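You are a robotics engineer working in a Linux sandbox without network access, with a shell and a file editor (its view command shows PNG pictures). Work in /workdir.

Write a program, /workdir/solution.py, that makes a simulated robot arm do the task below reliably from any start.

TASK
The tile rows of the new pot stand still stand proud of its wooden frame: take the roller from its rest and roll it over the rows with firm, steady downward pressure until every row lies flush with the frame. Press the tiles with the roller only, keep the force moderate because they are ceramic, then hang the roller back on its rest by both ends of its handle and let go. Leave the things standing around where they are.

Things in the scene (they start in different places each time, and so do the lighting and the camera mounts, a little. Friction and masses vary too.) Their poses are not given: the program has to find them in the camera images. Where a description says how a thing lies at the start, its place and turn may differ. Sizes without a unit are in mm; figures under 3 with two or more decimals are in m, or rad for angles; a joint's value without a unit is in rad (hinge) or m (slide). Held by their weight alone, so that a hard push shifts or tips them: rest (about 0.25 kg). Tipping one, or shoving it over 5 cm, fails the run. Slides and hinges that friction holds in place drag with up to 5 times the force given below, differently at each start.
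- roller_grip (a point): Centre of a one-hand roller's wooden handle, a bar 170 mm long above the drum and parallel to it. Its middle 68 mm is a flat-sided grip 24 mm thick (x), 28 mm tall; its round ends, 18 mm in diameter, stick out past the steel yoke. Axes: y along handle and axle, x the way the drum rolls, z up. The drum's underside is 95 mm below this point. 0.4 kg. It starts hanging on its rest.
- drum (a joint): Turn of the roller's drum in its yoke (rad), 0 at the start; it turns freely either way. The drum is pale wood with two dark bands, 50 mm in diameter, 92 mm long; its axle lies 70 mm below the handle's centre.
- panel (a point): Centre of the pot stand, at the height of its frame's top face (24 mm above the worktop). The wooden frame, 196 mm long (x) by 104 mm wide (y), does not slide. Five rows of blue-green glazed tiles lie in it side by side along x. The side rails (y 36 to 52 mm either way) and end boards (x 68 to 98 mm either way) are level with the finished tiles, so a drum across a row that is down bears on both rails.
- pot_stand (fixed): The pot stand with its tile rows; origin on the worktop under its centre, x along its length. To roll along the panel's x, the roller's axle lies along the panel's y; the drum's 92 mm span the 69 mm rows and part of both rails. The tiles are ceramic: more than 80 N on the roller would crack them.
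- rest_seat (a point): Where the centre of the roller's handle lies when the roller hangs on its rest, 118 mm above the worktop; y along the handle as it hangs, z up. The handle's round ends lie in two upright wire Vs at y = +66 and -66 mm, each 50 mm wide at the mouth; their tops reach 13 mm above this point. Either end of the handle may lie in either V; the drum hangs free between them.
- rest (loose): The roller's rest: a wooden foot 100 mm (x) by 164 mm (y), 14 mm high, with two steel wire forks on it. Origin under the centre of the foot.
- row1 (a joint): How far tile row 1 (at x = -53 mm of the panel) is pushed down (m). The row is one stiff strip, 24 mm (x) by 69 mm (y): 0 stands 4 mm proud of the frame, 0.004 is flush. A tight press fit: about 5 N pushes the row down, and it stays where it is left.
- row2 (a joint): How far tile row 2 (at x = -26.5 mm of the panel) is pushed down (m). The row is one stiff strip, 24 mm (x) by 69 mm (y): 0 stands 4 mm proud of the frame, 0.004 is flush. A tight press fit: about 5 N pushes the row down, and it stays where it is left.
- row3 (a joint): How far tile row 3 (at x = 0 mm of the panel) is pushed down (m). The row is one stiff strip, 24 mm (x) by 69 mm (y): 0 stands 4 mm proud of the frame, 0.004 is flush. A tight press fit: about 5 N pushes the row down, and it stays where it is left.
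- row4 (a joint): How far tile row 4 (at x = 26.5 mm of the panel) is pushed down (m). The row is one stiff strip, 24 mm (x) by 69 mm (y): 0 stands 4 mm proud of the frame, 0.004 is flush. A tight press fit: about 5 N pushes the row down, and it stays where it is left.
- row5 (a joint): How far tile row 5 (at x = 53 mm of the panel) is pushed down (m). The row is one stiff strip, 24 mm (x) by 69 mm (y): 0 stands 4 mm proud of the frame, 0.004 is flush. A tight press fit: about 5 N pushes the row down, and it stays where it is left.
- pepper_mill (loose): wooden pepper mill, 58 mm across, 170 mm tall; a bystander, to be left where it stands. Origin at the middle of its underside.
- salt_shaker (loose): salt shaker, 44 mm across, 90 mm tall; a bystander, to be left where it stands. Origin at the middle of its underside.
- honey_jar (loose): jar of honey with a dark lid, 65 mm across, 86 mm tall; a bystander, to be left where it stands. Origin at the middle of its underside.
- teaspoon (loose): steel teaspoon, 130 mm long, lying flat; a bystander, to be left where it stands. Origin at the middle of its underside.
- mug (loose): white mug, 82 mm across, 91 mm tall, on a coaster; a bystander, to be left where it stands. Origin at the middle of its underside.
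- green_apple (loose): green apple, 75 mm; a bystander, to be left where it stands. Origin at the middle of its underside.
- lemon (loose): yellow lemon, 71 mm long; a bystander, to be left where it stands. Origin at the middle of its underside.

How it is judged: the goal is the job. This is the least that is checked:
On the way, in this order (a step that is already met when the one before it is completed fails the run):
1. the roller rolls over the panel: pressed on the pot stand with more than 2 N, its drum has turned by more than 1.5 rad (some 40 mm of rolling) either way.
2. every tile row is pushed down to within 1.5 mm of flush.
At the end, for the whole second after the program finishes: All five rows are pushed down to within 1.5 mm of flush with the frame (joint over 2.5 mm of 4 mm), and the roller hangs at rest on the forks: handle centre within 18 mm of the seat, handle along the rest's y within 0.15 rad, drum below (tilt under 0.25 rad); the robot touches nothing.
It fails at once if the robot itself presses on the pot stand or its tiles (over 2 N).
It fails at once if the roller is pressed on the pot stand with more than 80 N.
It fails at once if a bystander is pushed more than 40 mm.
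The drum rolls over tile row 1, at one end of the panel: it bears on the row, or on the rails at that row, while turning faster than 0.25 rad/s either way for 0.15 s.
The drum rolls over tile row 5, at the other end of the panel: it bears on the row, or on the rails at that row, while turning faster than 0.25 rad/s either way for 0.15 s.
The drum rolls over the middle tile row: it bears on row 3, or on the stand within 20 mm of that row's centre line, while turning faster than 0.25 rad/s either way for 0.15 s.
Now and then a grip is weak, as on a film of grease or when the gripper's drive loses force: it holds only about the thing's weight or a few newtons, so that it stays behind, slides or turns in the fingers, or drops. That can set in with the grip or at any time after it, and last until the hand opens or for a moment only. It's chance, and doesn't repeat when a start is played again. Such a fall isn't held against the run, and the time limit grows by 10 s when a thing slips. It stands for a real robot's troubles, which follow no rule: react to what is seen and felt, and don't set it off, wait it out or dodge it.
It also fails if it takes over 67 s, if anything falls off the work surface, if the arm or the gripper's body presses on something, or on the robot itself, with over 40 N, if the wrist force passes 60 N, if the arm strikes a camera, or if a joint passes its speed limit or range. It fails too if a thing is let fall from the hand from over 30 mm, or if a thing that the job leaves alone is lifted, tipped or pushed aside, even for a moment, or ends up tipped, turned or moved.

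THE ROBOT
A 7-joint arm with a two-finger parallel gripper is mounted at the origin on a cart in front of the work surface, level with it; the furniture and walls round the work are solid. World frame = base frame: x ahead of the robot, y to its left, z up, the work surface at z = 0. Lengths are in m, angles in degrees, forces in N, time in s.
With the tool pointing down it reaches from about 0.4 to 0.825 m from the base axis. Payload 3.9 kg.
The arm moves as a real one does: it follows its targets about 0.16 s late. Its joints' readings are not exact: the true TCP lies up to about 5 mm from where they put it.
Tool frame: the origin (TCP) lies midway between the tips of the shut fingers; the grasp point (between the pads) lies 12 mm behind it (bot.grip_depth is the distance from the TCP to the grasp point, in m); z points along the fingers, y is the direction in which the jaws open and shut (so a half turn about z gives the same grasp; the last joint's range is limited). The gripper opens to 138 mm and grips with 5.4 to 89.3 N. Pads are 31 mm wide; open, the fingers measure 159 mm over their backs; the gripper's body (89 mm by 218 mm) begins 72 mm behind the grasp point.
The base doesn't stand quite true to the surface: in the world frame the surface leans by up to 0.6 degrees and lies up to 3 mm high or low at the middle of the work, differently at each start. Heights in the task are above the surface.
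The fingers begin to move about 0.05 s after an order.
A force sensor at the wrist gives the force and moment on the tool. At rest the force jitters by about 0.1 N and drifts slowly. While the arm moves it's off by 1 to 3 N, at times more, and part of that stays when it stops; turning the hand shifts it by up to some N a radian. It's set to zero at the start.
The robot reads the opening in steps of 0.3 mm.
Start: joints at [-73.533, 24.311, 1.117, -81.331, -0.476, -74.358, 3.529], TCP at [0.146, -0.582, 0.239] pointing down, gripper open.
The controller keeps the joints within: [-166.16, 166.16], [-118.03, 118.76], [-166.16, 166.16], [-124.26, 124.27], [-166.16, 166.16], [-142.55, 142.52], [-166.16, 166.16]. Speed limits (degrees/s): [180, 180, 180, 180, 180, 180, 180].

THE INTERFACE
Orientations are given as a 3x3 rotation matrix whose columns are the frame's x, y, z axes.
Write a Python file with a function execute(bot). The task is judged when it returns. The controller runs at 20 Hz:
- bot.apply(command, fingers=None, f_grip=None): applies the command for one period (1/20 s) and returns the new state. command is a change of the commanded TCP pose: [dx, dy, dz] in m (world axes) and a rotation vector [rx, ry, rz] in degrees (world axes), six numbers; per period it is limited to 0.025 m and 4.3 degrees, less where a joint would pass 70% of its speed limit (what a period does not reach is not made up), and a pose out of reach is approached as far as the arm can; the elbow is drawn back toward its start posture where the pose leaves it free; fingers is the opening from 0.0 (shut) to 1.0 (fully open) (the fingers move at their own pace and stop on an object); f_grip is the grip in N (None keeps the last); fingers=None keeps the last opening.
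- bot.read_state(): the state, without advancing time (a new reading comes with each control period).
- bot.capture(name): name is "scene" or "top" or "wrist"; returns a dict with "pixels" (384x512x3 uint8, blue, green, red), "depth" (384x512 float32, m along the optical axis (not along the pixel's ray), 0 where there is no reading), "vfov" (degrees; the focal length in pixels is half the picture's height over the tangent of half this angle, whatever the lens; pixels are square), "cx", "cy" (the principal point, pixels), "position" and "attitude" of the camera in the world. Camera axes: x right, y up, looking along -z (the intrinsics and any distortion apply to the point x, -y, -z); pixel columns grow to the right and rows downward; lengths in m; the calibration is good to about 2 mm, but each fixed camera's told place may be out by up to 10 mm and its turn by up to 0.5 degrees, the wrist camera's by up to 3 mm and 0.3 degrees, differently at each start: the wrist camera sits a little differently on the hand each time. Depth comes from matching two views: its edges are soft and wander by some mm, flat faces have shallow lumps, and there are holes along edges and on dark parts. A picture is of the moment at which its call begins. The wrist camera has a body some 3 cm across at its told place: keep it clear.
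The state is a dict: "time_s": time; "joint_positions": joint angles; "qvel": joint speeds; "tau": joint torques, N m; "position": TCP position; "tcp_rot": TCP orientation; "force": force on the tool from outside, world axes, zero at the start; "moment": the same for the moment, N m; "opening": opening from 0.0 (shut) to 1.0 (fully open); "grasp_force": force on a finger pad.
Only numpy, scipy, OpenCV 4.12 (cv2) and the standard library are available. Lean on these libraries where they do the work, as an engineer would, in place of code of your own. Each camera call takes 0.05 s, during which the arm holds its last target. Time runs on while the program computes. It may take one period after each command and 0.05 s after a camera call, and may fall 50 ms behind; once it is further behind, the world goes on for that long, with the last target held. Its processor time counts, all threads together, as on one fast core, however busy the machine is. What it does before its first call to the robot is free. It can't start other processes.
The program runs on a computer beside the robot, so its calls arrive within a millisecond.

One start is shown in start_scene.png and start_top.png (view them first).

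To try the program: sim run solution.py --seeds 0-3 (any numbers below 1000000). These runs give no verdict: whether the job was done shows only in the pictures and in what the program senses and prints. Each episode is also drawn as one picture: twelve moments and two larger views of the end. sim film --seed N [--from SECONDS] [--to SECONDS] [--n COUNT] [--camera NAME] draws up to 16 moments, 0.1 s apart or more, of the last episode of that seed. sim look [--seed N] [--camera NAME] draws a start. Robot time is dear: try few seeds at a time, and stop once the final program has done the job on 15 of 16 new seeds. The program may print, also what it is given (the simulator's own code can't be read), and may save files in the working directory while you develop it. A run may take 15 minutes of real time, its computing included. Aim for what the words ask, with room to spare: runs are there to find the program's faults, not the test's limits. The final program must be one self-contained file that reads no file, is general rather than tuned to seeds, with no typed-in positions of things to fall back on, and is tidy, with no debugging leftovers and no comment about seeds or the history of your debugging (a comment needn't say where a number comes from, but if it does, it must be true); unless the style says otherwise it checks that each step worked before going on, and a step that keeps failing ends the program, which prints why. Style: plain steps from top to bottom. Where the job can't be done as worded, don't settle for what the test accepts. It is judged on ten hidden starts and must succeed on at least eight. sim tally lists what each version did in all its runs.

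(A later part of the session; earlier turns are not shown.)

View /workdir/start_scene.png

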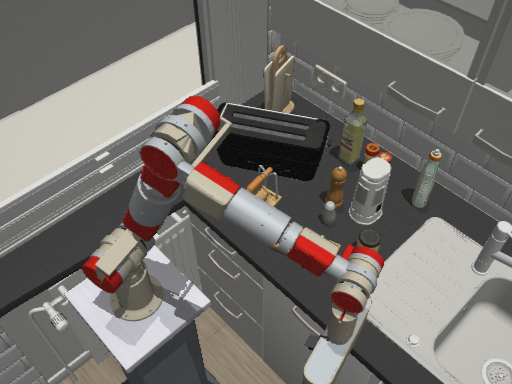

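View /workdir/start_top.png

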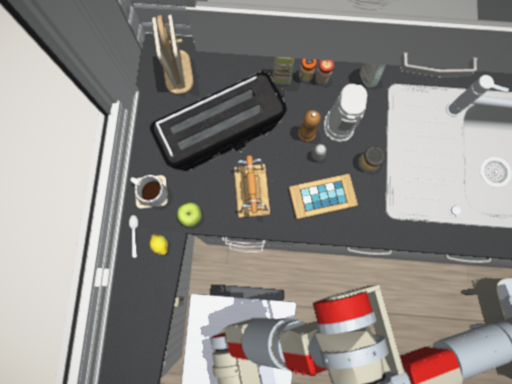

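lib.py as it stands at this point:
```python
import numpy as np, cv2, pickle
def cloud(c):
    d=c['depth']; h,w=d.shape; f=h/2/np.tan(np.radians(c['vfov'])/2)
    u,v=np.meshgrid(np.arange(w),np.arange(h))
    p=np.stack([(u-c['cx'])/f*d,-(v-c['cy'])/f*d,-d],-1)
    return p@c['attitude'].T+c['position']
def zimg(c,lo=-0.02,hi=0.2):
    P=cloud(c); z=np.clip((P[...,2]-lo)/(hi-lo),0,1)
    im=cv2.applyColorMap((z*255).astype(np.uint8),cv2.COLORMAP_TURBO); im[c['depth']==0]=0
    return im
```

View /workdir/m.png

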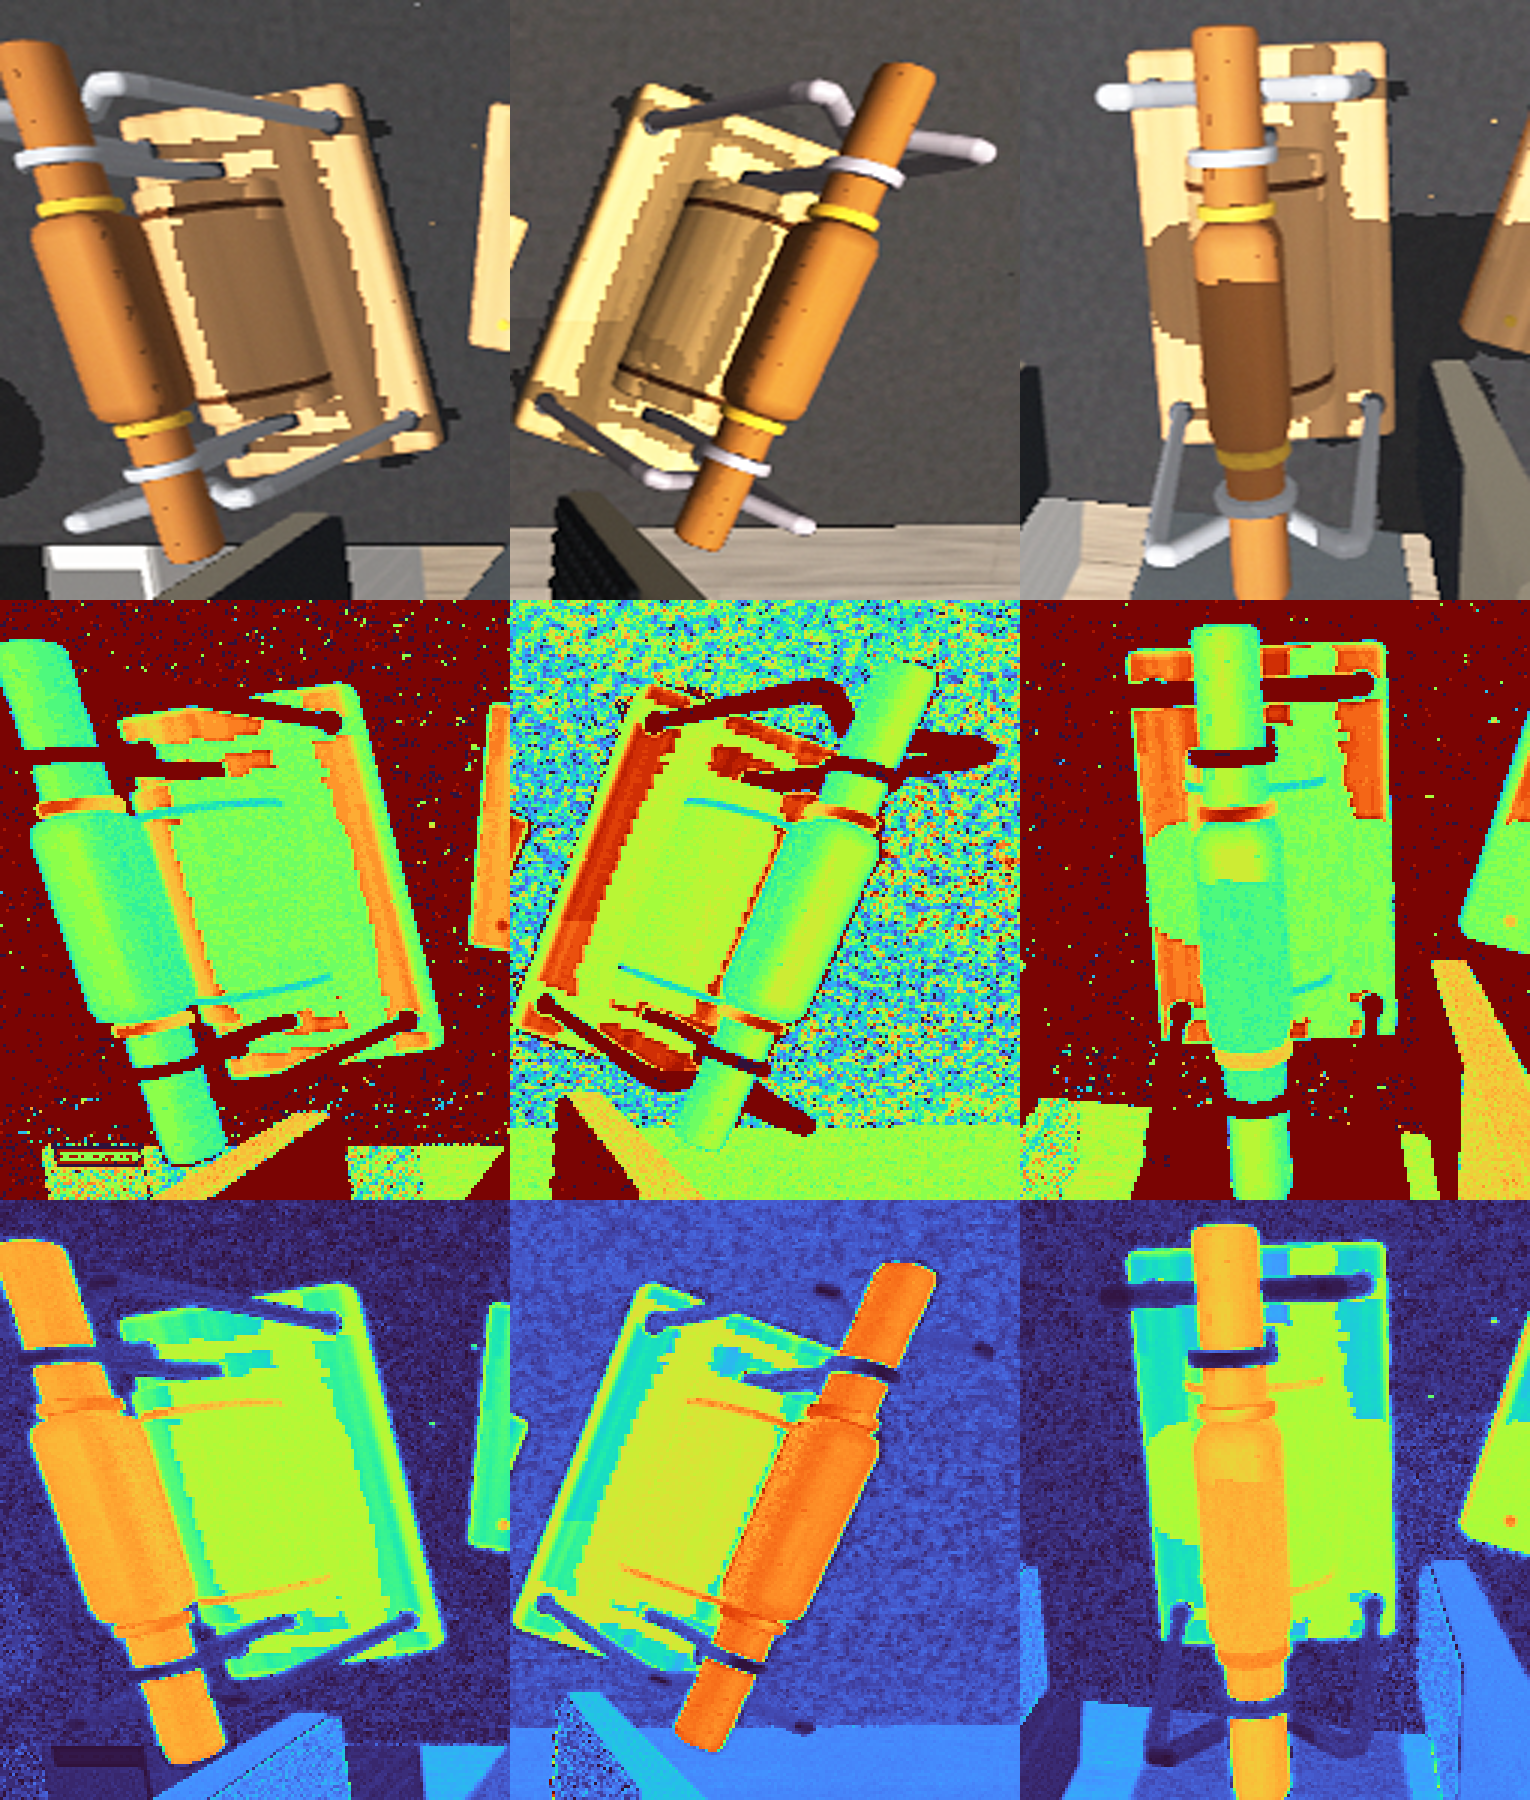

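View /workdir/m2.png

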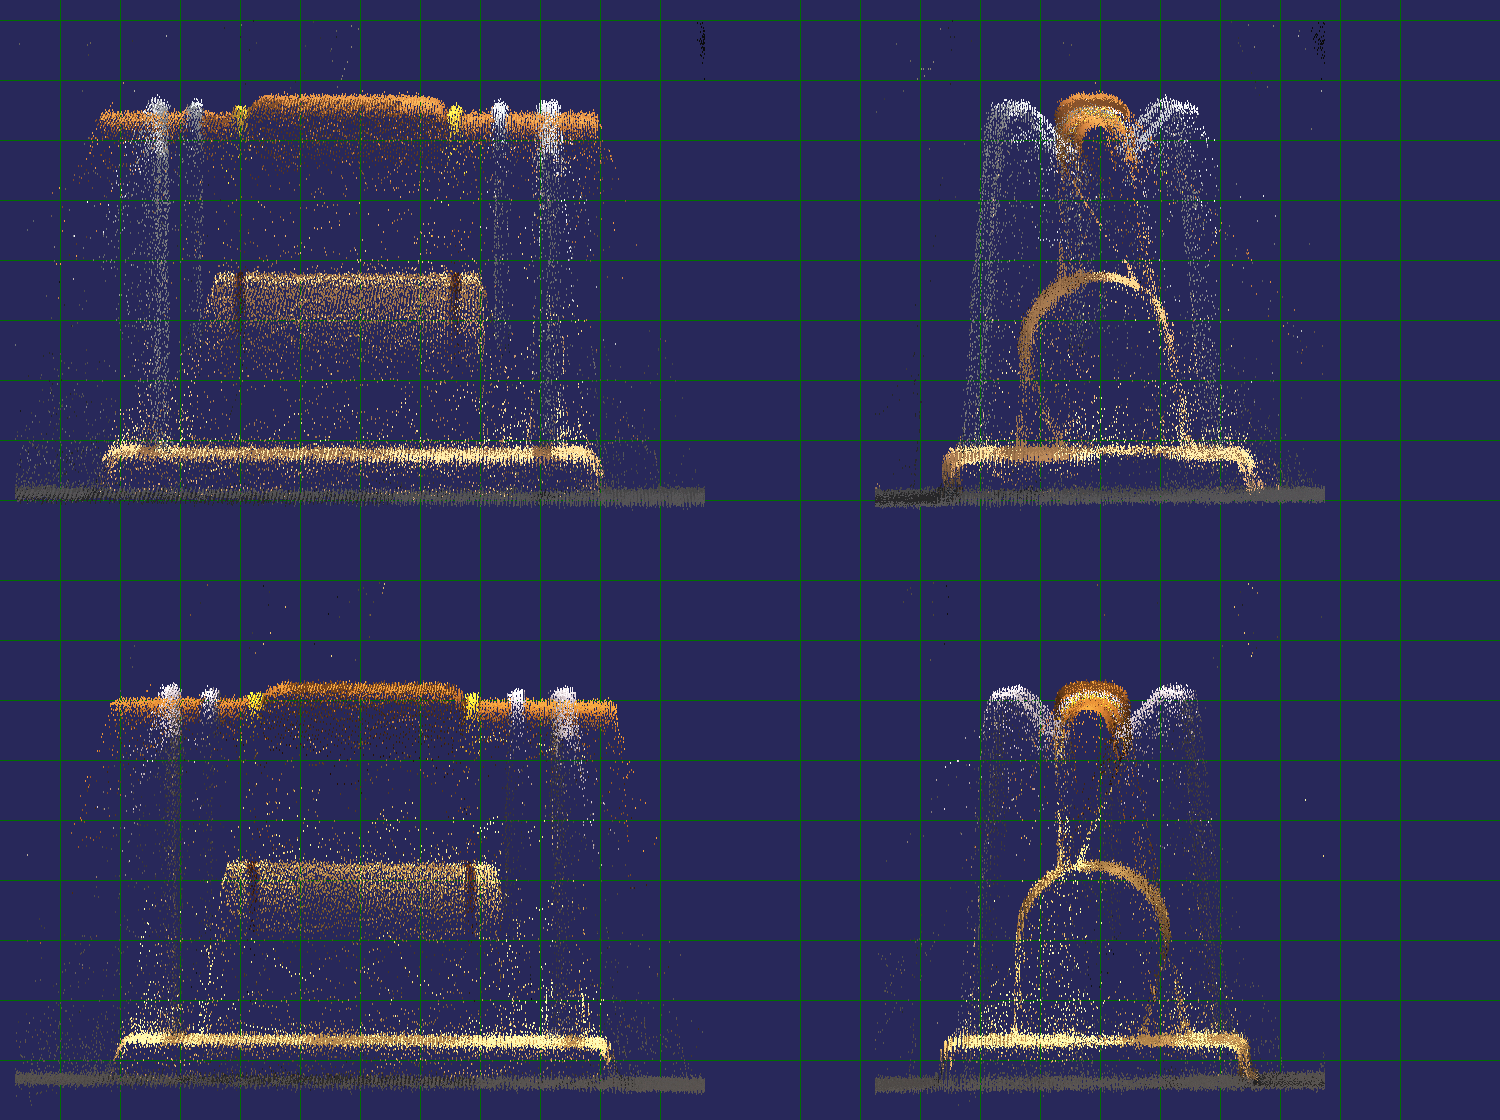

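```bash
cd /workdir; cat > part1.py <<'E'
"""Roll the pot stand's tile rows flush with the hand roller, then hang the roller back on its rest."""
from collections import namedtuple

import cv2
import numpy as np
from scipy import ndimage
from scipy.optimize import least_squares
from scipy.sparse.csgraph import connected_components
from scipy.spatial import cKDTree
from scipy.spatial.transform import Rotation

cv2.setNumThreads(1)

# Sizes of the things (m). Slabs are (x size, y size, height).
PANEL = (0.196, 0.104, 0.024)
FOOT = (0.100, 0.164, 0.014)
ROW_X = (-0.053, -0.0265, 0.0, 0.0265, 0.053)
SEAT_HEIGHT = 0.118
HANDLE_HALF = 0.085
AXLE_DROP = 0.070
DRUM_RADIUS = 0.025
UP = np.array([0.0, 0.0, 1.0])


class Failed(Exception):
    """A step did not work and the program cannot go on."""


class Slipped(Exception):
    """The roller is no longer held as it should be."""


# ---------------------------------------------------------------- geometry

class Pose(namedtuple("Pose", "p R")):
    """A position and a rotation matrix."""

    def __matmul__(self, other):
        return Pose(self.p + self.R @ other.p, self.R @ other.R)

    def inverse(self):
        return Pose(-self.R.T @ self.p, self.R.T)

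    def at(self, x=0.0, y=0.0, z=0.0):
        """This pose shifted along its own axes."""
        return Pose(self.p + self.R @ (x, y, z), self.R)

    def raised(self, height):
        return Pose(self.p + height * UP, self.R)

    def turned(self, axis, angle):
        """This pose turned about one of its own axes."""
        return Pose(self.p, self.R @ Rotation.from_euler(axis, angle).as_matrix())

    def local(self, points):
        return (points - self.p) @ self.R

    def toward(self, other, share):
        turn = Rotation.from_matrix(other.R @ self.R.T).as_rotvec()
        return Pose(self.p + share * (other.p - self.p), Rotation.from_rotvec(share * turn).as_matrix() @ self.R)

    def angle_to(self, other):
        return Rotation.from_matrix(other.R @ self.R.T).magnitude()


def unit(v):
    return v / np.linalg.norm(v)


def frame(p, y, z):
    """The pose at p with the given y axis and its z axis as near z as that allows."""
    y = unit(np.asarray(y, float))
    x = unit(np.cross(y, z))
    return Pose(np.asarray(p, float), np.column_stack([x, y, np.cross(x, y)]))


def outward(axis, p):
    """The axis or its opposite, whichever points away from the robot at p."""
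    return axis if axis[:2] @ p[:2] >= 0 else -axis


def box_distance(points, half):
    """Signed distance from a box centred on the origin."""
    d = np.abs(points) - half
    return np.linalg.norm(np.maximum(d, 0), axis=-1) + np.minimum(d.max(axis=-1), 0)


def thinned(points, cell):
    return points[np.unique(np.floor(points / cell).astype(np.int64) @ (1, 1 << 20, 1 << 40), return_index=True)[1]]


# ---------------------------------------------------------------- vision

class View:
    """One picture as world points, heights over the worktop and colours balanced on the worktop's grey."""

    def __init__(self, shot):
        depth = shot["depth"]
        rows, cols = depth.shape
        self.camera = Pose(np.asarray(shot["position"]), np.asarray(shot["attitude"]))
        self.focal = rows / 2 / np.tan(np.radians(shot["vfov"]) / 2)
        self.centre = shot["cx"], shot["cy"]
        u, v = np.meshgrid(np.arange(cols) - shot["cx"], np.arange(rows) - shot["cy"])
        rays = np.dstack([u / self.focal, -v / self.focal, -np.ones(depth.shape)])
        self.points = (rays * depth[..., None]) @ self.camera.R.T + self.camera.p
        reach = np.hypot(self.points[..., 0], self.points[..., 1])
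        self.valid = (depth > 0) & (self.points[..., 0] > 0.25) & (reach < 0.9) & (self.points[..., 2] > -0.03)
        kernel = np.ones((3, 3), np.uint8)
        span = cv2.dilate(depth, kernel) - cv2.erode(np.where(depth > 0, depth, np.float32(9)), kernel)
        self.smooth = self.valid & (span < 0.008 + 0.02 * depth)

        raw = cv2.cvtColor(shot["pixels"], cv2.COLOR_BGR2HSV)
        worktop = self.smooth & (self.points[..., 2] < 0.025) & (raw[..., 1] < 70) & (raw[..., 2] < 130)
        if worktop.sum() < 2000:
            raise Failed("the camera does not see the worktop")
        sample = self.points[worktop][::7]
        terms = np.column_stack([sample[:, :2], np.ones(len(sample))])
        keep = np.ones(len(sample), bool)
        for _ in range(3):
            self.plane = np.linalg.lstsq(terms[keep], sample[keep, 2], rcond=None)[0]
            error = np.abs(terms @ self.plane - sample[:, 2])
            keep = error < 3 * np.median(error)
        self.normal = unit(np.r_[-self.plane[:2], 1.0])
        self.height = self.points[..., 2] - self.floor(self.points)

        grey = shot["pixels"][worktop][::7].mean(axis=0)
        balanced = cv2.transform(shot["pixels"], np.diag(grey.min() / grey))
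        self.hue, self.saturation, self.value = cv2.split(cv2.cvtColor(balanced, cv2.COLOR_BGR2HSV))

    def floor(self, points):
        """The worktop's z under the points."""
        return points[..., :2] @ self.plane[:2] + self.plane[2]

    def pixels_of(self, points):
        q = self.camera.local(points)
        return ((self.centre[0] - self.focal * q[..., 0] / q[..., 2]).astype(np.float32),
                (self.centre[1] + self.focal * q[..., 1] / q[..., 2]).astype(np.float32))


def find_slab(view, size, centre, radius, cell, yaws):
    """Fit a slab of known size lying on the worktop. Returns its top face's pose and the share of it seen.

    A spot at the slab's height counts for the slab if the camera sees a face there, against it if
    the camera sees past it, and not at all if something higher hides it."""
    length, width, height = size
    face = (np.abs(view.height - height - 0.001) < 0.007) & ((view.saturation > 45) | (height > 0.02))
    evidence = np.where(view.valid, face.astype(np.float32) - (view.height < height - 0.006), np.float32(0))
    n = int(radius / cell)
    x, y = np.meshgrid(*[np.arange(-n, n + 1) * cell] * 2)
    grid = np.dstack([x + centre[0], y + centre[1], np.zeros_like(x)])
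    grid[..., 2] = view.floor(grid) + height
    plan = cv2.remap(evidence, *view.pixels_of(grid), cv2.INTER_LINEAR)
    window = [np.clip(s / 2 / cell + 0.5 - np.abs(np.arange(-int(s / 2 / cell) - 1, int(s / 2 / cell) + 2)), 0, 1)
              for s in (length, width)]
    fits = []
    for yaw in yaws:
        turn = cv2.getRotationMatrix2D((n, n), np.degrees(yaw), 1.0)
        score = cv2.sepFilter2D(cv2.warpAffine(plan, turn, plan.shape), -1, *[w / w.sum() for w in window],
                                borderType=cv2.BORDER_CONSTANT)
        _, share, _, spot = cv2.minMaxLoc(cv2.GaussianBlur(score, (0, 0), 1.0))
        fits.append((share, yaw, (cv2.invertAffineTransform(turn) @ (*spot, 1) - n) * cell))
    share, yaw, offset = max(fits, key=lambda fit: fit[0])
    p = np.r_[centre[:2] + offset, 0.0]
    p[2] = view.floor(p) + height
    across = outward(np.array([-np.sin(yaw), np.cos(yaw), 0.0]), p)
    return frame(p, across - view.normal * (across @ view.normal), view.normal), share


def refine_slab(view, size, guess):
    """The slab's pose near the guess, or None if too little of it shows."""
    yaw = np.arctan2(guess.R[1, 0], guess.R[0, 0])
    pose, _ = find_slab(view, size, guess.p, 0.16, 0.003, yaw + np.radians(np.arange(-24, 25, 3)))
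    yaw = np.arctan2(pose.R[1, 0], pose.R[0, 0])
    pose, share = find_slab(view, size, pose.p, 0.12, 0.0012, yaw + np.radians(np.arange(-3, 3.1, 0.5)))
    return pose if share > 0.3 else None


def handle_points(view):
    """Points of the orange-brown handle: the longest slim bar of that colour."""
    orange = view.smooth & (view.hue > 4) & (view.hue < 24) & (view.saturation > 158) & (view.value > 35)
    points = thinned(view.points[orange & (view.height < 0.3)], 0.002)
    if len(points) < 40:
        return None
    seeds = thinned(points, 0.006)
    tree = cKDTree(seeds)
    count, label = connected_components(tree.sparse_distance_matrix(tree, 0.02, output_type="coo_matrix"))
    label = label[tree.query(points)[1]]
    best, best_length = None, 0.09
    for i in np.flatnonzero(np.bincount(label, minlength=count) > 40):
        part = points[label == i]
        axes = np.linalg.svd(part - part.mean(axis=0), full_matrices=False)[2]
        q = (part - np.median(part, axis=0)) @ axes.T
        off_axis = np.hypot(q[:, 1], q[:, 2])
        length = np.ptp(q[:, 0])
        if best_length < length < 0.21 and np.percentile(off_axis, 75) < 0.017 and abs(axes[0, 2]) < 0.75:
            best, best_length = part[off_axis < 0.022], length
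    return best


def find_roller(view):
    """The roller's pose (handle centre, y away from the robot, z from drum to handle), or None."""
    handle = handle_points(view)
    if handle is None:
        return None
    mean = handle.mean(axis=0)
    axis = outward(np.linalg.svd(handle - mean, full_matrices=False)[2][0], mean)
    pose = frame(mean - 0.008 * unit(view.camera.p - mean), axis, UP)

    def centred(pose):
        """The pose slid to the handle's middle, measured from the far end if the near one is hidden."""
        near, far = np.percentile(pose.local(handle)[:, 1], [0.3, 99.7])
        return pose.at(y=(near + far) / 2 if far - near > 2 * HANDLE_HALF - 0.012 else far + 0.002 - HANDLE_HALF)

    def drum_distance(q):
        return np.hypot(q[:, 0], q[:, 2] + AXLE_DROP) - DRUM_RADIUS

    def handle_distance(q):
        grip = box_distance(q[:, ::2], (0.006, 0.008)) - 0.006
        return np.where(np.abs(q[:, 1]) < 0.034, grip, np.hypot(q[:, 0], q[:, 2]) - 0.009)

    pose = centred(pose)
    wood = view.points[view.smooth & (view.hue < 35) & (view.saturation > 45) & (view.value > 35)]
    q = pose.local(wood)
    wood = thinned(wood[(np.abs(q[:, 1]) < 0.04) & (np.abs(np.hypot(q[:, 0], q[:, 2]) - AXLE_DROP) < 0.035)], 0.003)
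    if len(wood) < 15:
        return None

    def drum_support(pose):
        q = pose.local(wood)
        d = drum_distance(q)
        facing = (q + (0, 0, AXLE_DROP))[:, ::2] @ pose.local(view.camera.p)[::2] > 0
        return np.sum((np.abs(d) < 0.004) & facing) - np.sum(d < -0.007)

    pose = max((pose.turned("y", a) for a in np.radians(np.arange(-140, 141, 4))), key=drum_support)
    drum = wood[np.abs(drum_distance(pose.local(wood))) < 0.006]
    if len(drum) < 15:
        return None
    bar = thinned(handle, 0.004)

    def moved(x):
        return pose @ Pose(np.array([x[0], 0, x[1]]), Rotation.from_rotvec(x[2:]).as_matrix())

    def misfit(x):
        trial = moved(x)
        return np.r_[handle_distance(trial.local(bar)), drum_distance(trial.local(drum))]

    fit = least_squares(misfit, np.zeros(5), loss="soft_l1", f_scale=0.001, x_scale=[1, 1, 15, 15, 15], max_nfev=15)
    return centred(moved(fit.x))


def row_heights(view, panel):
    """How far each tile row stands above the rails beside it (m); nan for a row that is hidden."""
    q = panel.local(view.points[view.smooth])
    q = q[(np.abs(q[:, 0]) < 0.095) & (np.abs(q[:, 1]) < 0.05) & (np.abs(q[:, 2]) < 0.012)]
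    heights = []
    for x in ROW_X:
        strip = q[np.abs(q[:, 0] - x) < 0.008]
        parts = [strip[np.abs(strip[:, 1] - y) < half, 2] for y, half in ((0, 0.028), (0.043, 0.004), (-0.043, 0.004))]
        tile, left, right = [np.median(part) if len(part) > 10 else np.nan for part in parts]
        heights.append(tile - (left + right) / 2)
    return np.array(heights)
E
cat > t1.py <<'E'
from part1 import *
import pickle,glob,time
np.set_printoptions(precision=4,suppress=True,linewidth=200)
def d(p): return None if p is None else (p.p, np.degrees(np.arctan2(p.R[1,1],p.R[0,1])).round(1), p.R[:,2].round(3))
for f in sorted(glob.glob('d/p[01]*')):
    o=pickle.load(open(f,'rb')); t=time.process_time();v=View(o['top']);t1=time.process_time()
    pan,sh=find_slab(v,PANEL,np.array([.55,0]),.55,.005,np.radians(np.arange(0,180,5)));t2=time.process_time()
    r=find_roller(v);t3=time.process_time()
    print(f,d(pan),round(sh,2),d(r),np.array([t1-t,t2-t1,t3-t2]))
    if r is not None:
        q=r.local(v.points);m=(abs(q[...,1])<.03)&(np.hypot(q[...,0],q[...,2])<.016)&v.smooth;print('   S',np.percentile(v.saturation[m],[10,50,90]),m.sum())
    if 'pan' in o:
        for k in ('pan','h1','h2'):
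            t=time.process_time();v=View(o[k]);t1=time.process_time();p=refine_slab(v,PANEL,pan);t2=time.process_time();rr=find_roller(v);t3=time.process_time();ft=refine_slab(v,FOOT,r)
            print('  ',k,'pan',d(p),'\n      rol',d(rr),'\n      foot',d(ft),row_heights(v,p),np.array([t1-t,t2-t1,t3-t2]))
            q=rr.local(v.points);m=(abs(q[...,1])<.03)&(np.hypot(q[...,0],q[...,2])<.016)&v.smooth;print('      S',np.percentile(v.saturation[m],[1,10,50,90]),np.percentile(v.saturation[v.smooth&(abs(q[...,1])<.03)&(abs(np.hypot(q[...,0],q[...,2]+.07)-.025)<.004)],[50,90,99]))
# finger geometry
import lib
o=pickle.load(open('d/p1_6.pkl','rb'));c=o['h2'];s=o['log'][-1][2]
P=lib.cloud(c);q=(P-s['position'])@s['tcp_rot'];m=(c['depth']>0)&(q[...,2]<.012);Q=q[m];C=c['pixels'][m]
im=np.full((600,1400,3),(190,140,140),np.uint8)
for g in range(-100,101,10):
    cv2.line(im,(450+g*4,0),(450+g*4,600),(0,110,0));cv2.line(im,(0,500+4*g),(1400,500+4*g),(0,110,0))
k=(abs(Q[:,1])<.11)&(Q[:,2]>-.12);Q=Q[k];C=C[k]
for a in (0,1):
  for b in (0,1):
    im[(500+Q[:,2]*4000).astype(int)+a,(450+Q[:,1]*4000).astype(int)+b]=C
    im[(500+Q[:,2]*4000).astype(int)+a,(1130+Q[:,0]*4000).astype(int).clip(0,1398)+b]=C
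cv2.imwrite('m.png',im)
E
OMP_NUM_THREADS=1 python3 t1.py
```

View /workdir/m.png

```text
d/p0_0.pkl (array([ 0.5155, -0.0924,  0.0284]), np.float64(10.0), array([-0.008,  0.003,  1.   ])) 0.74 None [0.1846 0.0642 0.0072]
d/p0_1.pkl (array([0.423 , 0.0488, 0.0231]), np.float64(15.0), array([ 0.01 , -0.006,  1.   ])) 0.67 (array([ 0.8795, -0.1254,  0.089 ]), np.float64(-100.6), array([-0.127,  0.03 ,  0.991])) [0.0412 0.0694 0.0353]
   S [164.6 204.  212. ] 49
d/p0_2.pkl (array([ 0.466 , -0.2746,  0.0287]), np.float64(-10.0), array([-0.004, -0.01 ,  1.   ])) 0.73 None [0.0642 0.0711 0.0036]
d/p0_3.pkl (array([ 0.4744, -0.1695,  0.0295]), np.float64(-10.0), array([ 0.002, -0.006,  1.   ])) 0.73 None [0.1108 0.0709 0.0037]
d/p0_4.pkl (array([ 0.46  , -0.3   ,  0.0152]), np.float64(-0.0), array([0.01 , 0.001, 1.   ])) 0.77 None [0.036  0.0733 0.0038]
d/p0_5.pkl (array([0.4663, 0.0039, 0.019 ]), np.float64(-20.0), array([ 0.001, -0.009,  1.   ])) 0.71 None [0.0363 0.0713 0.0042]
d/p1_6.pkl (array([ 0.4744, -0.1695,  0.0295]), np.float64(-10.0), array([ 0.002, -0.006,  1.   ])) 0.73 None [0.0898 0.0742 0.0041]
Traceback (most recent call last):
  File "/workdir/t1.py", line 14, in <module>
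    t=time.process_time();v=View(o[k]);t1=time.process_time();p=refine_slab(v,PANEL,pan);t2=time.process_time();rr=find_roller(v);t3=time.process_time();ft=refine_slab(v,FOOT,r)
                                                                                                                                                            ~~~~~~~~~~~^^^^^^^^^^
  File "/workdir/part1.py", line 171, in refine_slab
    yaw = np.arctan2(guess.R[1, 0], guess.R[0, 0])
                     ^^^^^^^
AttributeError: 'NoneType' object has no attribute 'R'
```

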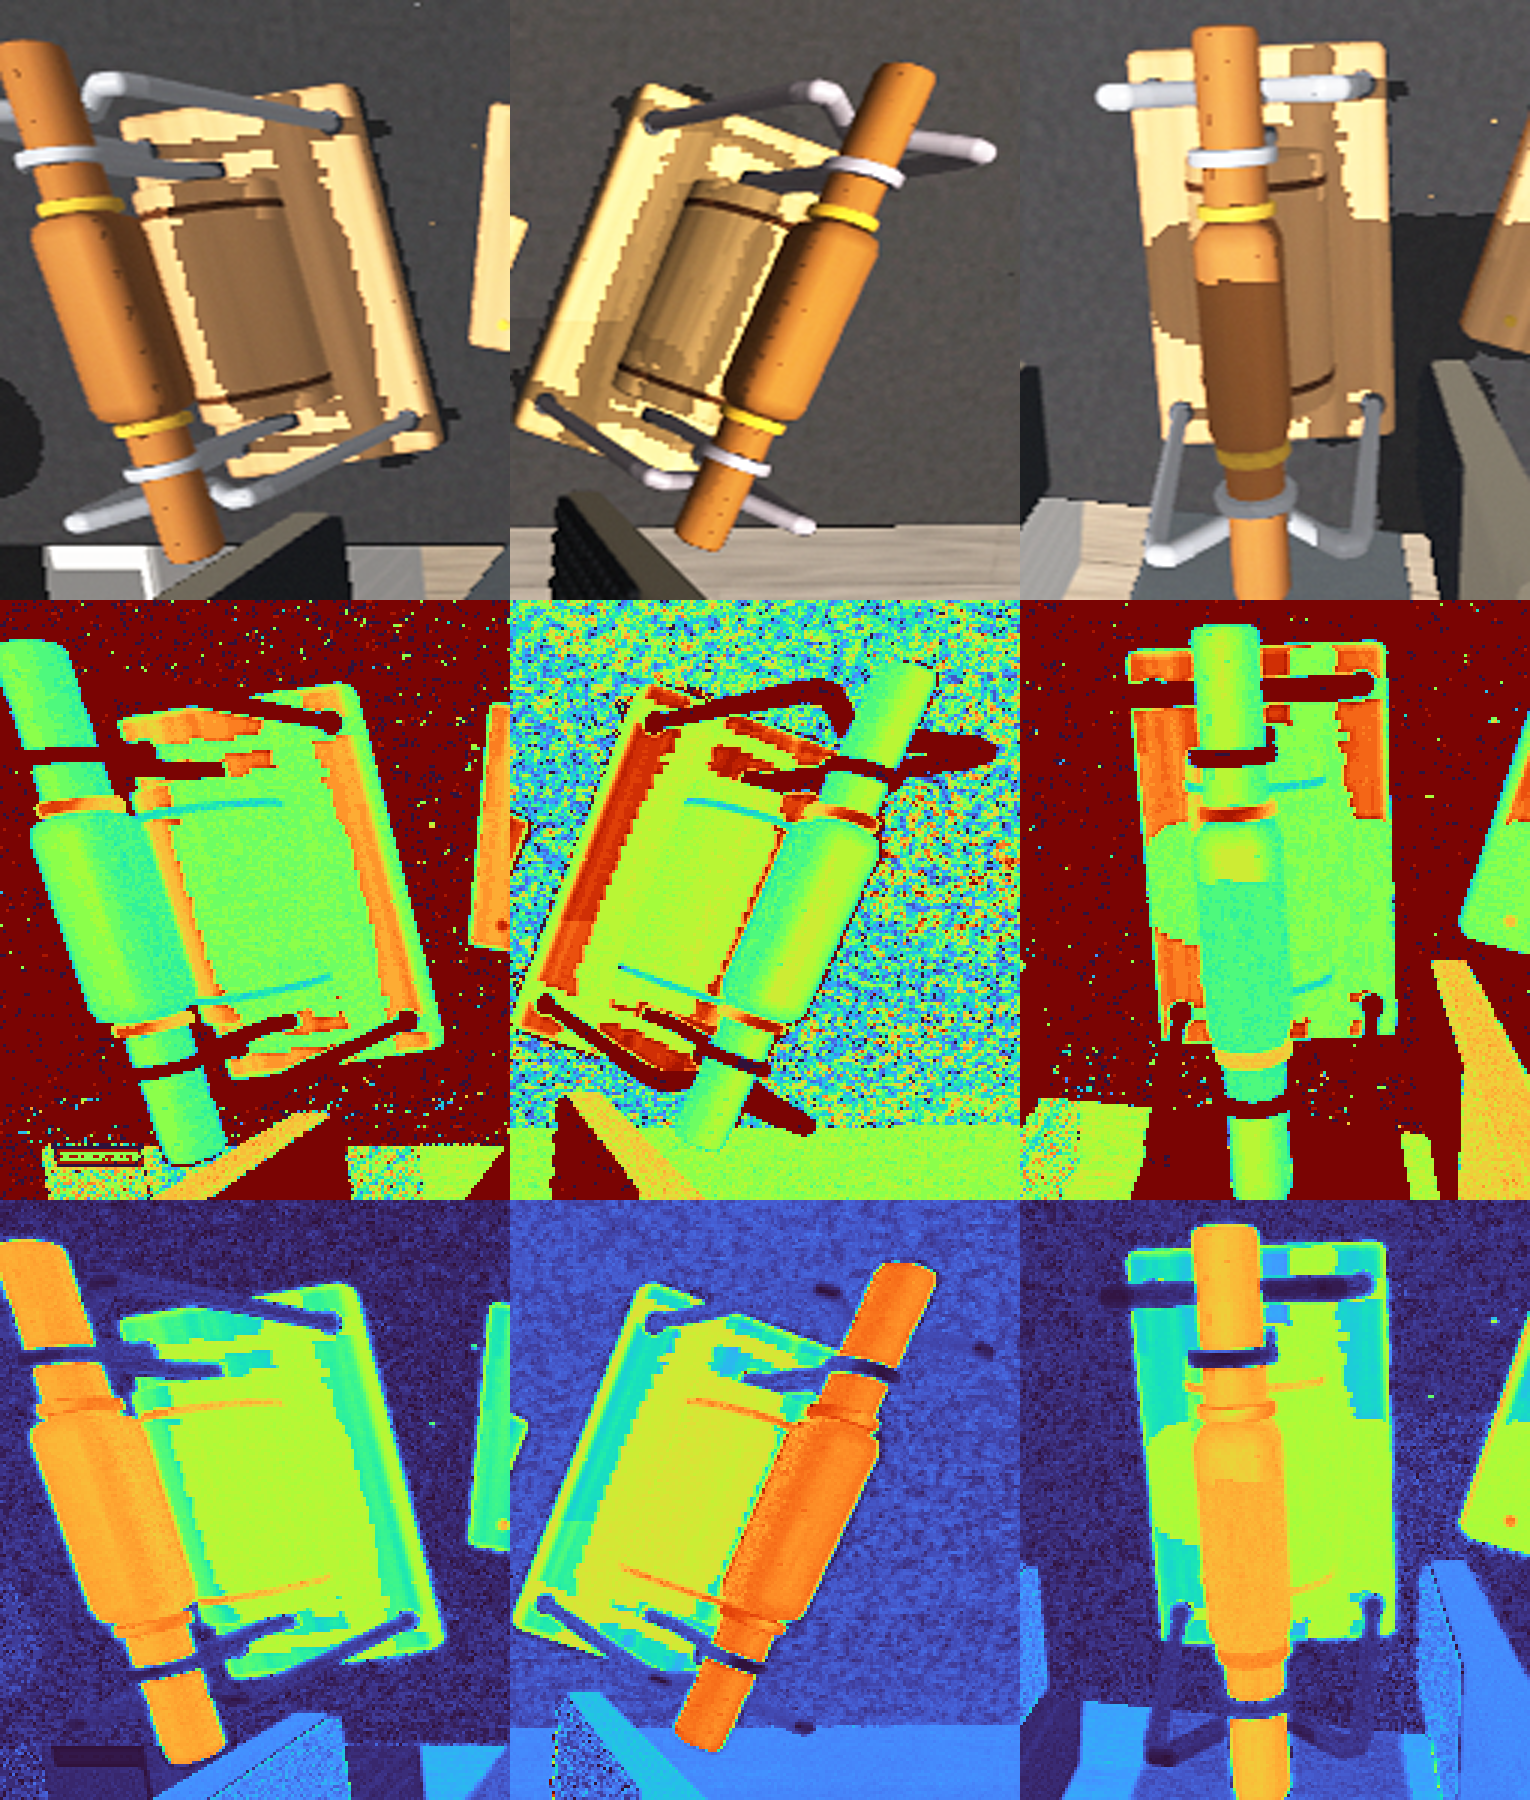

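```bash
cd /workdir; python3 - <<'E'
s=open('part1.py').read()
s=s.replace("FOOT = (0.100, 0.164, 0.014)\n","FOOT = (0.100, 0.164, 0.014)\nHUNG_HANDLE = (0.020, 0.170, 0.127)\n")
s=s.replace("((view.saturation > 45) | (height > 0.02))","((view.saturation > 45) | (size == PANEL))")
open('part1.py','w').write(s)
s=open('t1.py').read()
s=s.replace("r=find_roller(v);t3","r,s2=find_slab(v,HUNG_HANDLE,np.array([.55,0]),.55,.005,np.radians(np.arange(0,180,5)));t3").replace("round(sh,2),d(r)","round(sh,2),d(r),round(s2,2)")
open('t1.py','w').write(s)
E
OMP_NUM_THREADS=1 python3 t1.py
```

View /workdir/m.png

```text
d/p0_0.pkl (array([ 0.5155, -0.0924,  0.0284]), np.float64(10.0), array([-0.008,  0.003,  1.   ])) 0.74 (array([ 0.4923, -0.3313,  0.1319]), np.float64(-15.0), array([-0.008,  0.003,  1.   ])) 0.07 [0.1944 0.0341 0.0295]
   S [141. 146. 148.] 127
d/p0_1.pkl (array([0.423 , 0.0488, 0.0231]), np.float64(15.0), array([ 0.01 , -0.006,  1.   ])) 0.67 (array([ 0.5475, -0.2005,  0.1233]), np.float64(-5.0), array([ 0.01 , -0.006,  1.   ])) 0.05 [0.0893 0.0371 0.0382]
   S [140. 153. 154.] 124
d/p0_2.pkl (array([ 0.466 , -0.2746,  0.0287]), np.float64(-10.0), array([-0.004, -0.01 ,  1.   ])) 0.73 (array([ 0.4927, -0.0696,  0.1338]), np.float64(-20.0), array([-0.004, -0.01 ,  1.   ])) 0.05 [0.05   0.0458 0.0405]
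   S [141.9 151.  152. ] 130
d/p0_3.pkl (array([ 0.4744, -0.1695,  0.0295]), np.float64(-10.0), array([ 0.002, -0.006,  1.   ])) 0.73 (array([0.8763, 0.2145, 0.1343]), np.float64(-70.0), array([ 0.002, -0.006,  1.   ])) 0.01 [0.0281 0.04   0.0477]
Traceback (most recent call last):
  File "/workdir/t1.py", line 11, in <module>
    q=r.local(v.points);m=(abs(q[...,1])<.03)&(np.hypot(q[...,0],q[...,2])<.016)&v.smooth;print('   S',np.percentile(v.saturation[m],[10,50,90]),m.sum())
                                                                                                       ~~~~~~~~~~~~~^^^^^^^^^^^^^^^^^^^^^^^^^^^^
IndexError: index 0 is out of bounds for axis 0 with size 0
```

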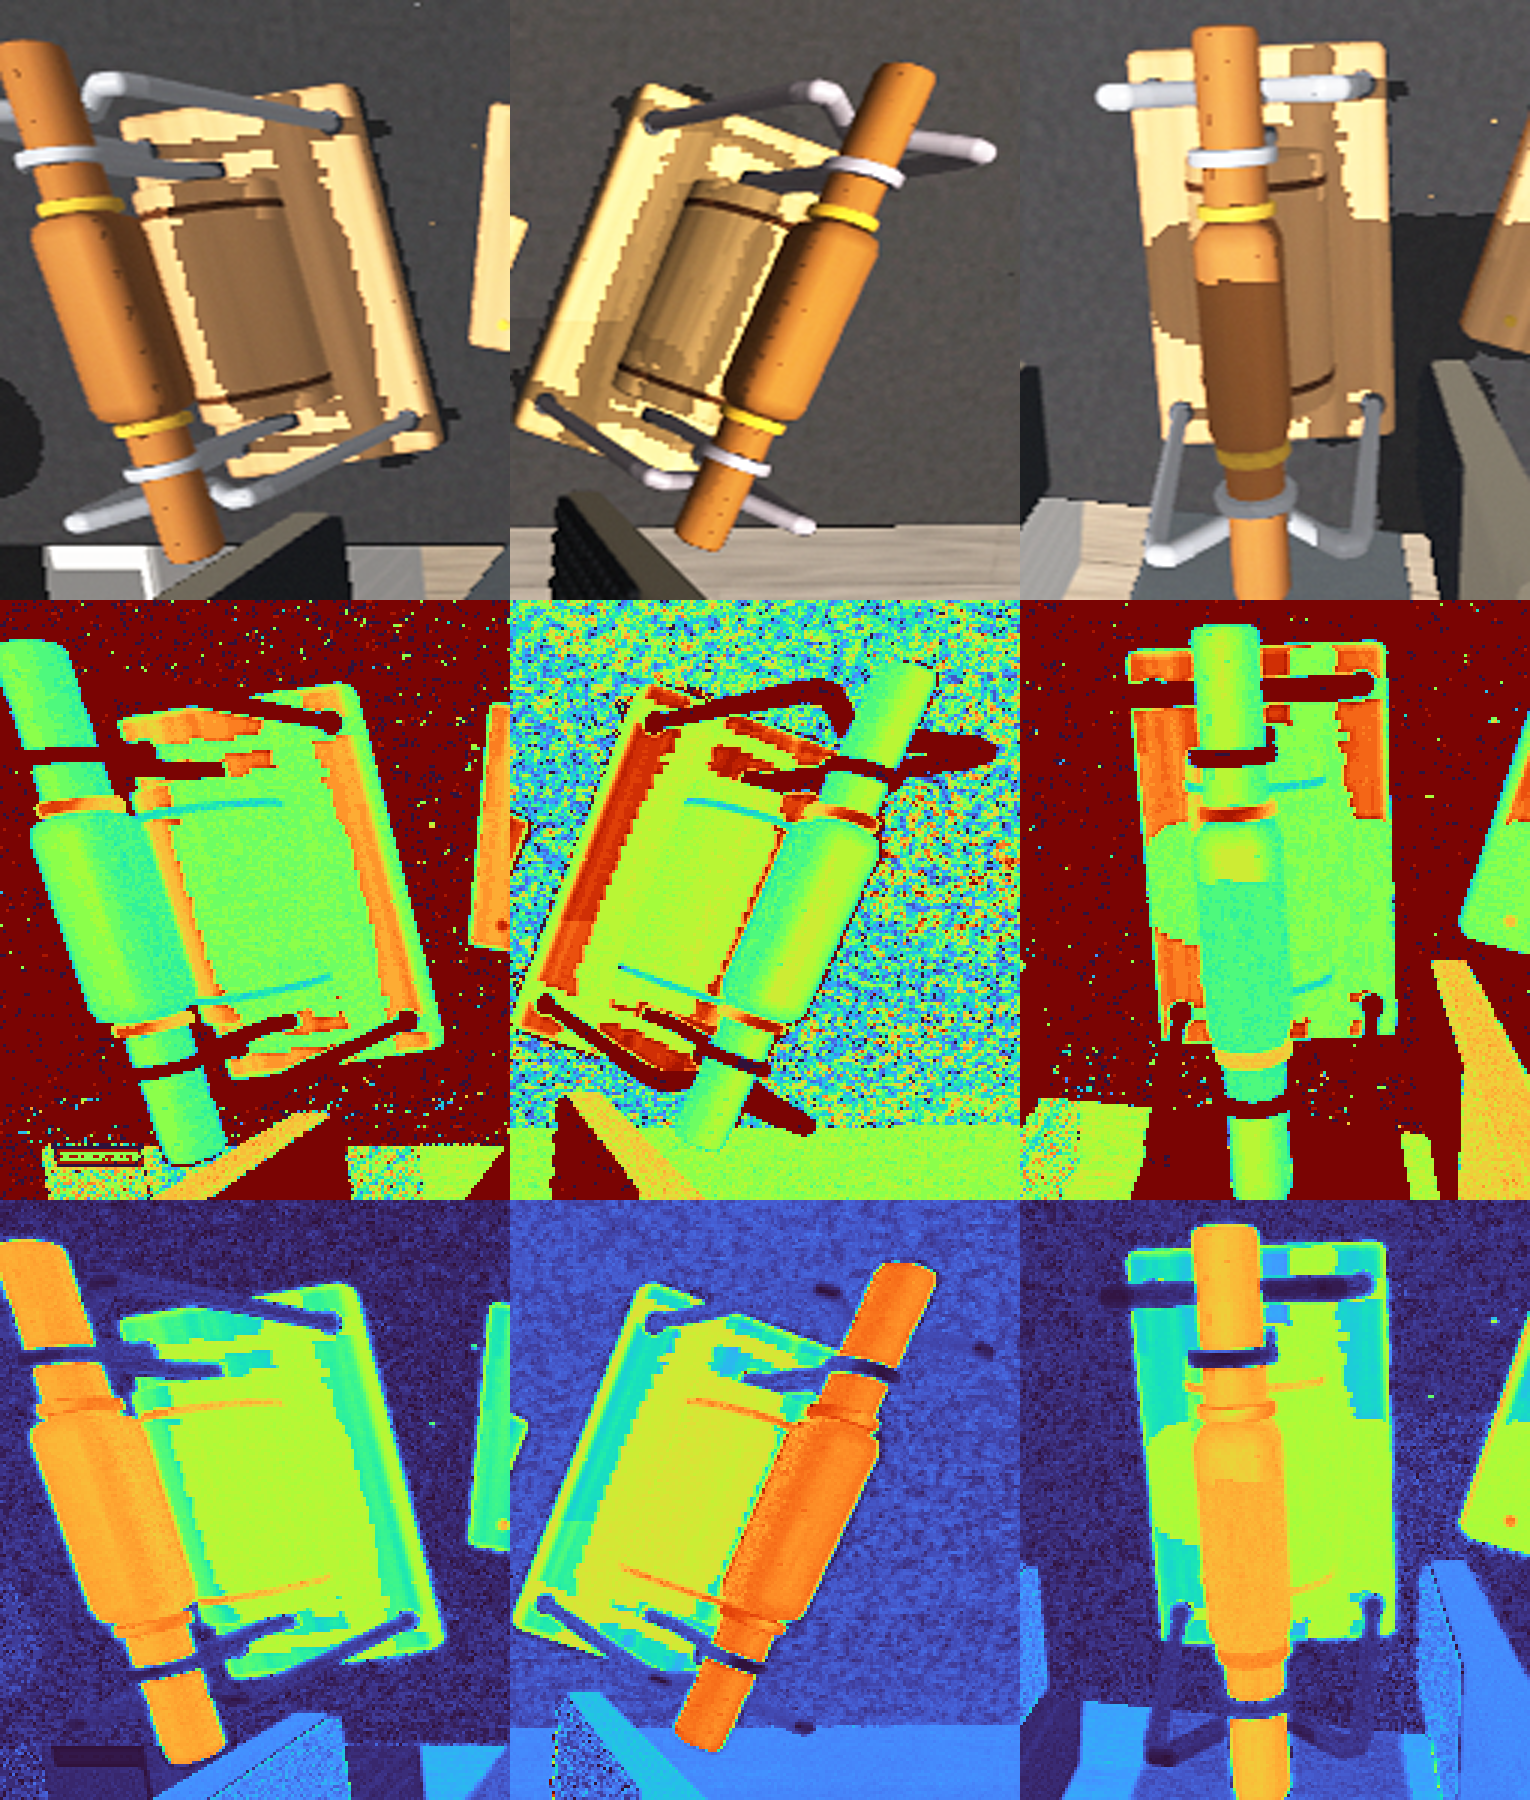

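```bash
cd /workdir; python3 - <<'E'
s=open('part1.py').read()
s=s.replace("HUNG_HANDLE = (0.020, 0.170, 0.127)\n","")
s=s.replace('''def handle_points(view):
    """Points of the orange-brown handle: the longest slim bar of that colour."""
    orange = view.smooth & (view.hue > 4) & (view.hue < 24) & (view.saturation > 158) & (view.value > 35)
    points = thinned(view.points[orange & (view.height < 0.3)], 0.002)
''','''def handle_points(view, allowed):
    """Points of the handle: the longest slim orange-brown bar among the allowed pixels, or None."""
    orange = view.smooth & (view.hue > 4) & (view.hue < 24) & (view.value > 35)
    points = thinned(view.points[orange & allowed], 0.002)
''')
s=s.replace('''    handle = handle_points(view)
    if handle is None:
        return None
    mean = handle.mean(axis=0)
    axis = outward(np.linalg.svd(handle - mean, full_matrices=False)[2][0], mean)
    pose = frame(mean - 0.008 * unit(view.camera.p - mean), axis, UP)
''','''    handle = handle_points(view, (view.saturation > 160) & (view.height < 0.3))
    if handle is None:
        return None
    pose = bar_pose(view, handle)
''')
s=s.replace('''def find_roller(view):''','''def bar_pose(view, points):
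    """A rough pose, y along the bar, for the bar whose near side the points lie on."""
    mean = points.mean(axis=0)
    axis = np.linalg.svd(points - mean, full_matrices=False)[2][0]
    return frame(mean - 0.008 * unit(view.camera.p - mean), outward(axis, mean), UP)


def find_roller(view):''')
open('part1.py','w').write(s)
s=open('t1.py').read()
s=s.replace("r,s2=find_slab(v,HUNG_HANDLE,np.array([.55,0]),.55,.005,np.radians(np.arange(0,180,5)))","hp=handle_points(v,(v.saturation>80)&(abs(v.height-.125)<.02));r=bar_pose(v,hp);s2=len(hp)")
open('t1.py','w').write(s)
E
rm m.png; OMP_NUM_THREADS=1 python3 t1.py
```

```text
d/p0_0.pkl (array([ 0.5155, -0.0924,  0.0284]), np.float64(10.0), array([-0.008,  0.003,  1.   ])) 0.74 (array([ 0.4928, -0.3314,  0.124 ]), np.float64(-14.5), array([-0.019,  0.005,  1.   ])) 236 [0.0626 0.0341 0.0039]
   S [141. 146. 148.] 130
d/p0_1.pkl (array([0.423 , 0.0488, 0.0231]), np.float64(15.0), array([ 0.01 , -0.006,  1.   ])) 0.67 (array([ 0.5465, -0.2024,  0.1146]), np.float64(-4.8), array([ 0.02 , -0.002,  1.   ])) 251 [0.0714 0.0355 0.0033]
   S [140. 153. 154.] 119
d/p0_2.pkl (array([ 0.466 , -0.2746,  0.0287]), np.float64(-10.0), array([-0.004, -0.01 ,  1.   ])) 0.73 (array([ 0.4977, -0.0703,  0.1254]), np.float64(-16.5), array([ 0.035, -0.01 ,  0.999])) 246 [0.0493 0.0357 0.004 ]
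   S [144. 151. 152.] 119
d/p0_3.pkl (array([ 0.4744, -0.1695,  0.0295]), np.float64(-10.0), array([ 0.002, -0.006,  1.   ])) 0.73 (array([0.4633, 0.0213, 0.1252]), np.float64(9.9), array([0.021, 0.004, 1.   ])) 255 [0.0222 0.0374 0.0033]
   S [143.3 146.  148. ] 104
d/p0_4.pkl (array([ 0.46  , -0.3   ,  0.0152]), np.float64(-0.0), array([0.01 , 0.001, 1.   ])) 0.77 (array([ 0.467 , -0.0839,  0.1102]), np.float64(-14.9), array([-0.011,  0.003,  1.   ])) 266 [0.0639 0.0404 0.0041]
   S [139. 145. 149.] 121
d/p0_5.pkl (array([0.4663, 0.0039, 0.019 ]), np.float64(-20.0), array([ 0.001, -0.009,  1.   ])) 0.71 (array([ 0.447 , -0.1813,  0.1122]), np.float64(-18.9), array([-0.001,  0.   ,  1.   ])) 231 [0.0219 0.0341 0.003 ]
   S [151. 153. 155.] 90
d/p1_6.pkl (array([ 0.4744, -0.1695,  0.0295]), np.float64(-10.0), array([ 0.002, -0.006,  1.   ])) 0.73 (array([0.4632, 0.0213, 0.1252]), np.float64(9.7), array([0.016, 0.003, 1.   ])) 253 [0.0258 0.0377 0.0033]
   S [143. 146. 148.] 101
Traceback (most recent call last):
  File "/workdir/t1.py", line 15, in <module>
    print('  ',k,'pan',d(p),'\n      rol',d(rr),'\n      foot',d(ft),row_heights(v,p),np.array([t1-t,t2-t1,t3-t2]))
                                            ^^
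NameError: name 'rr' is not defined. Did you mean: 'r'?
```

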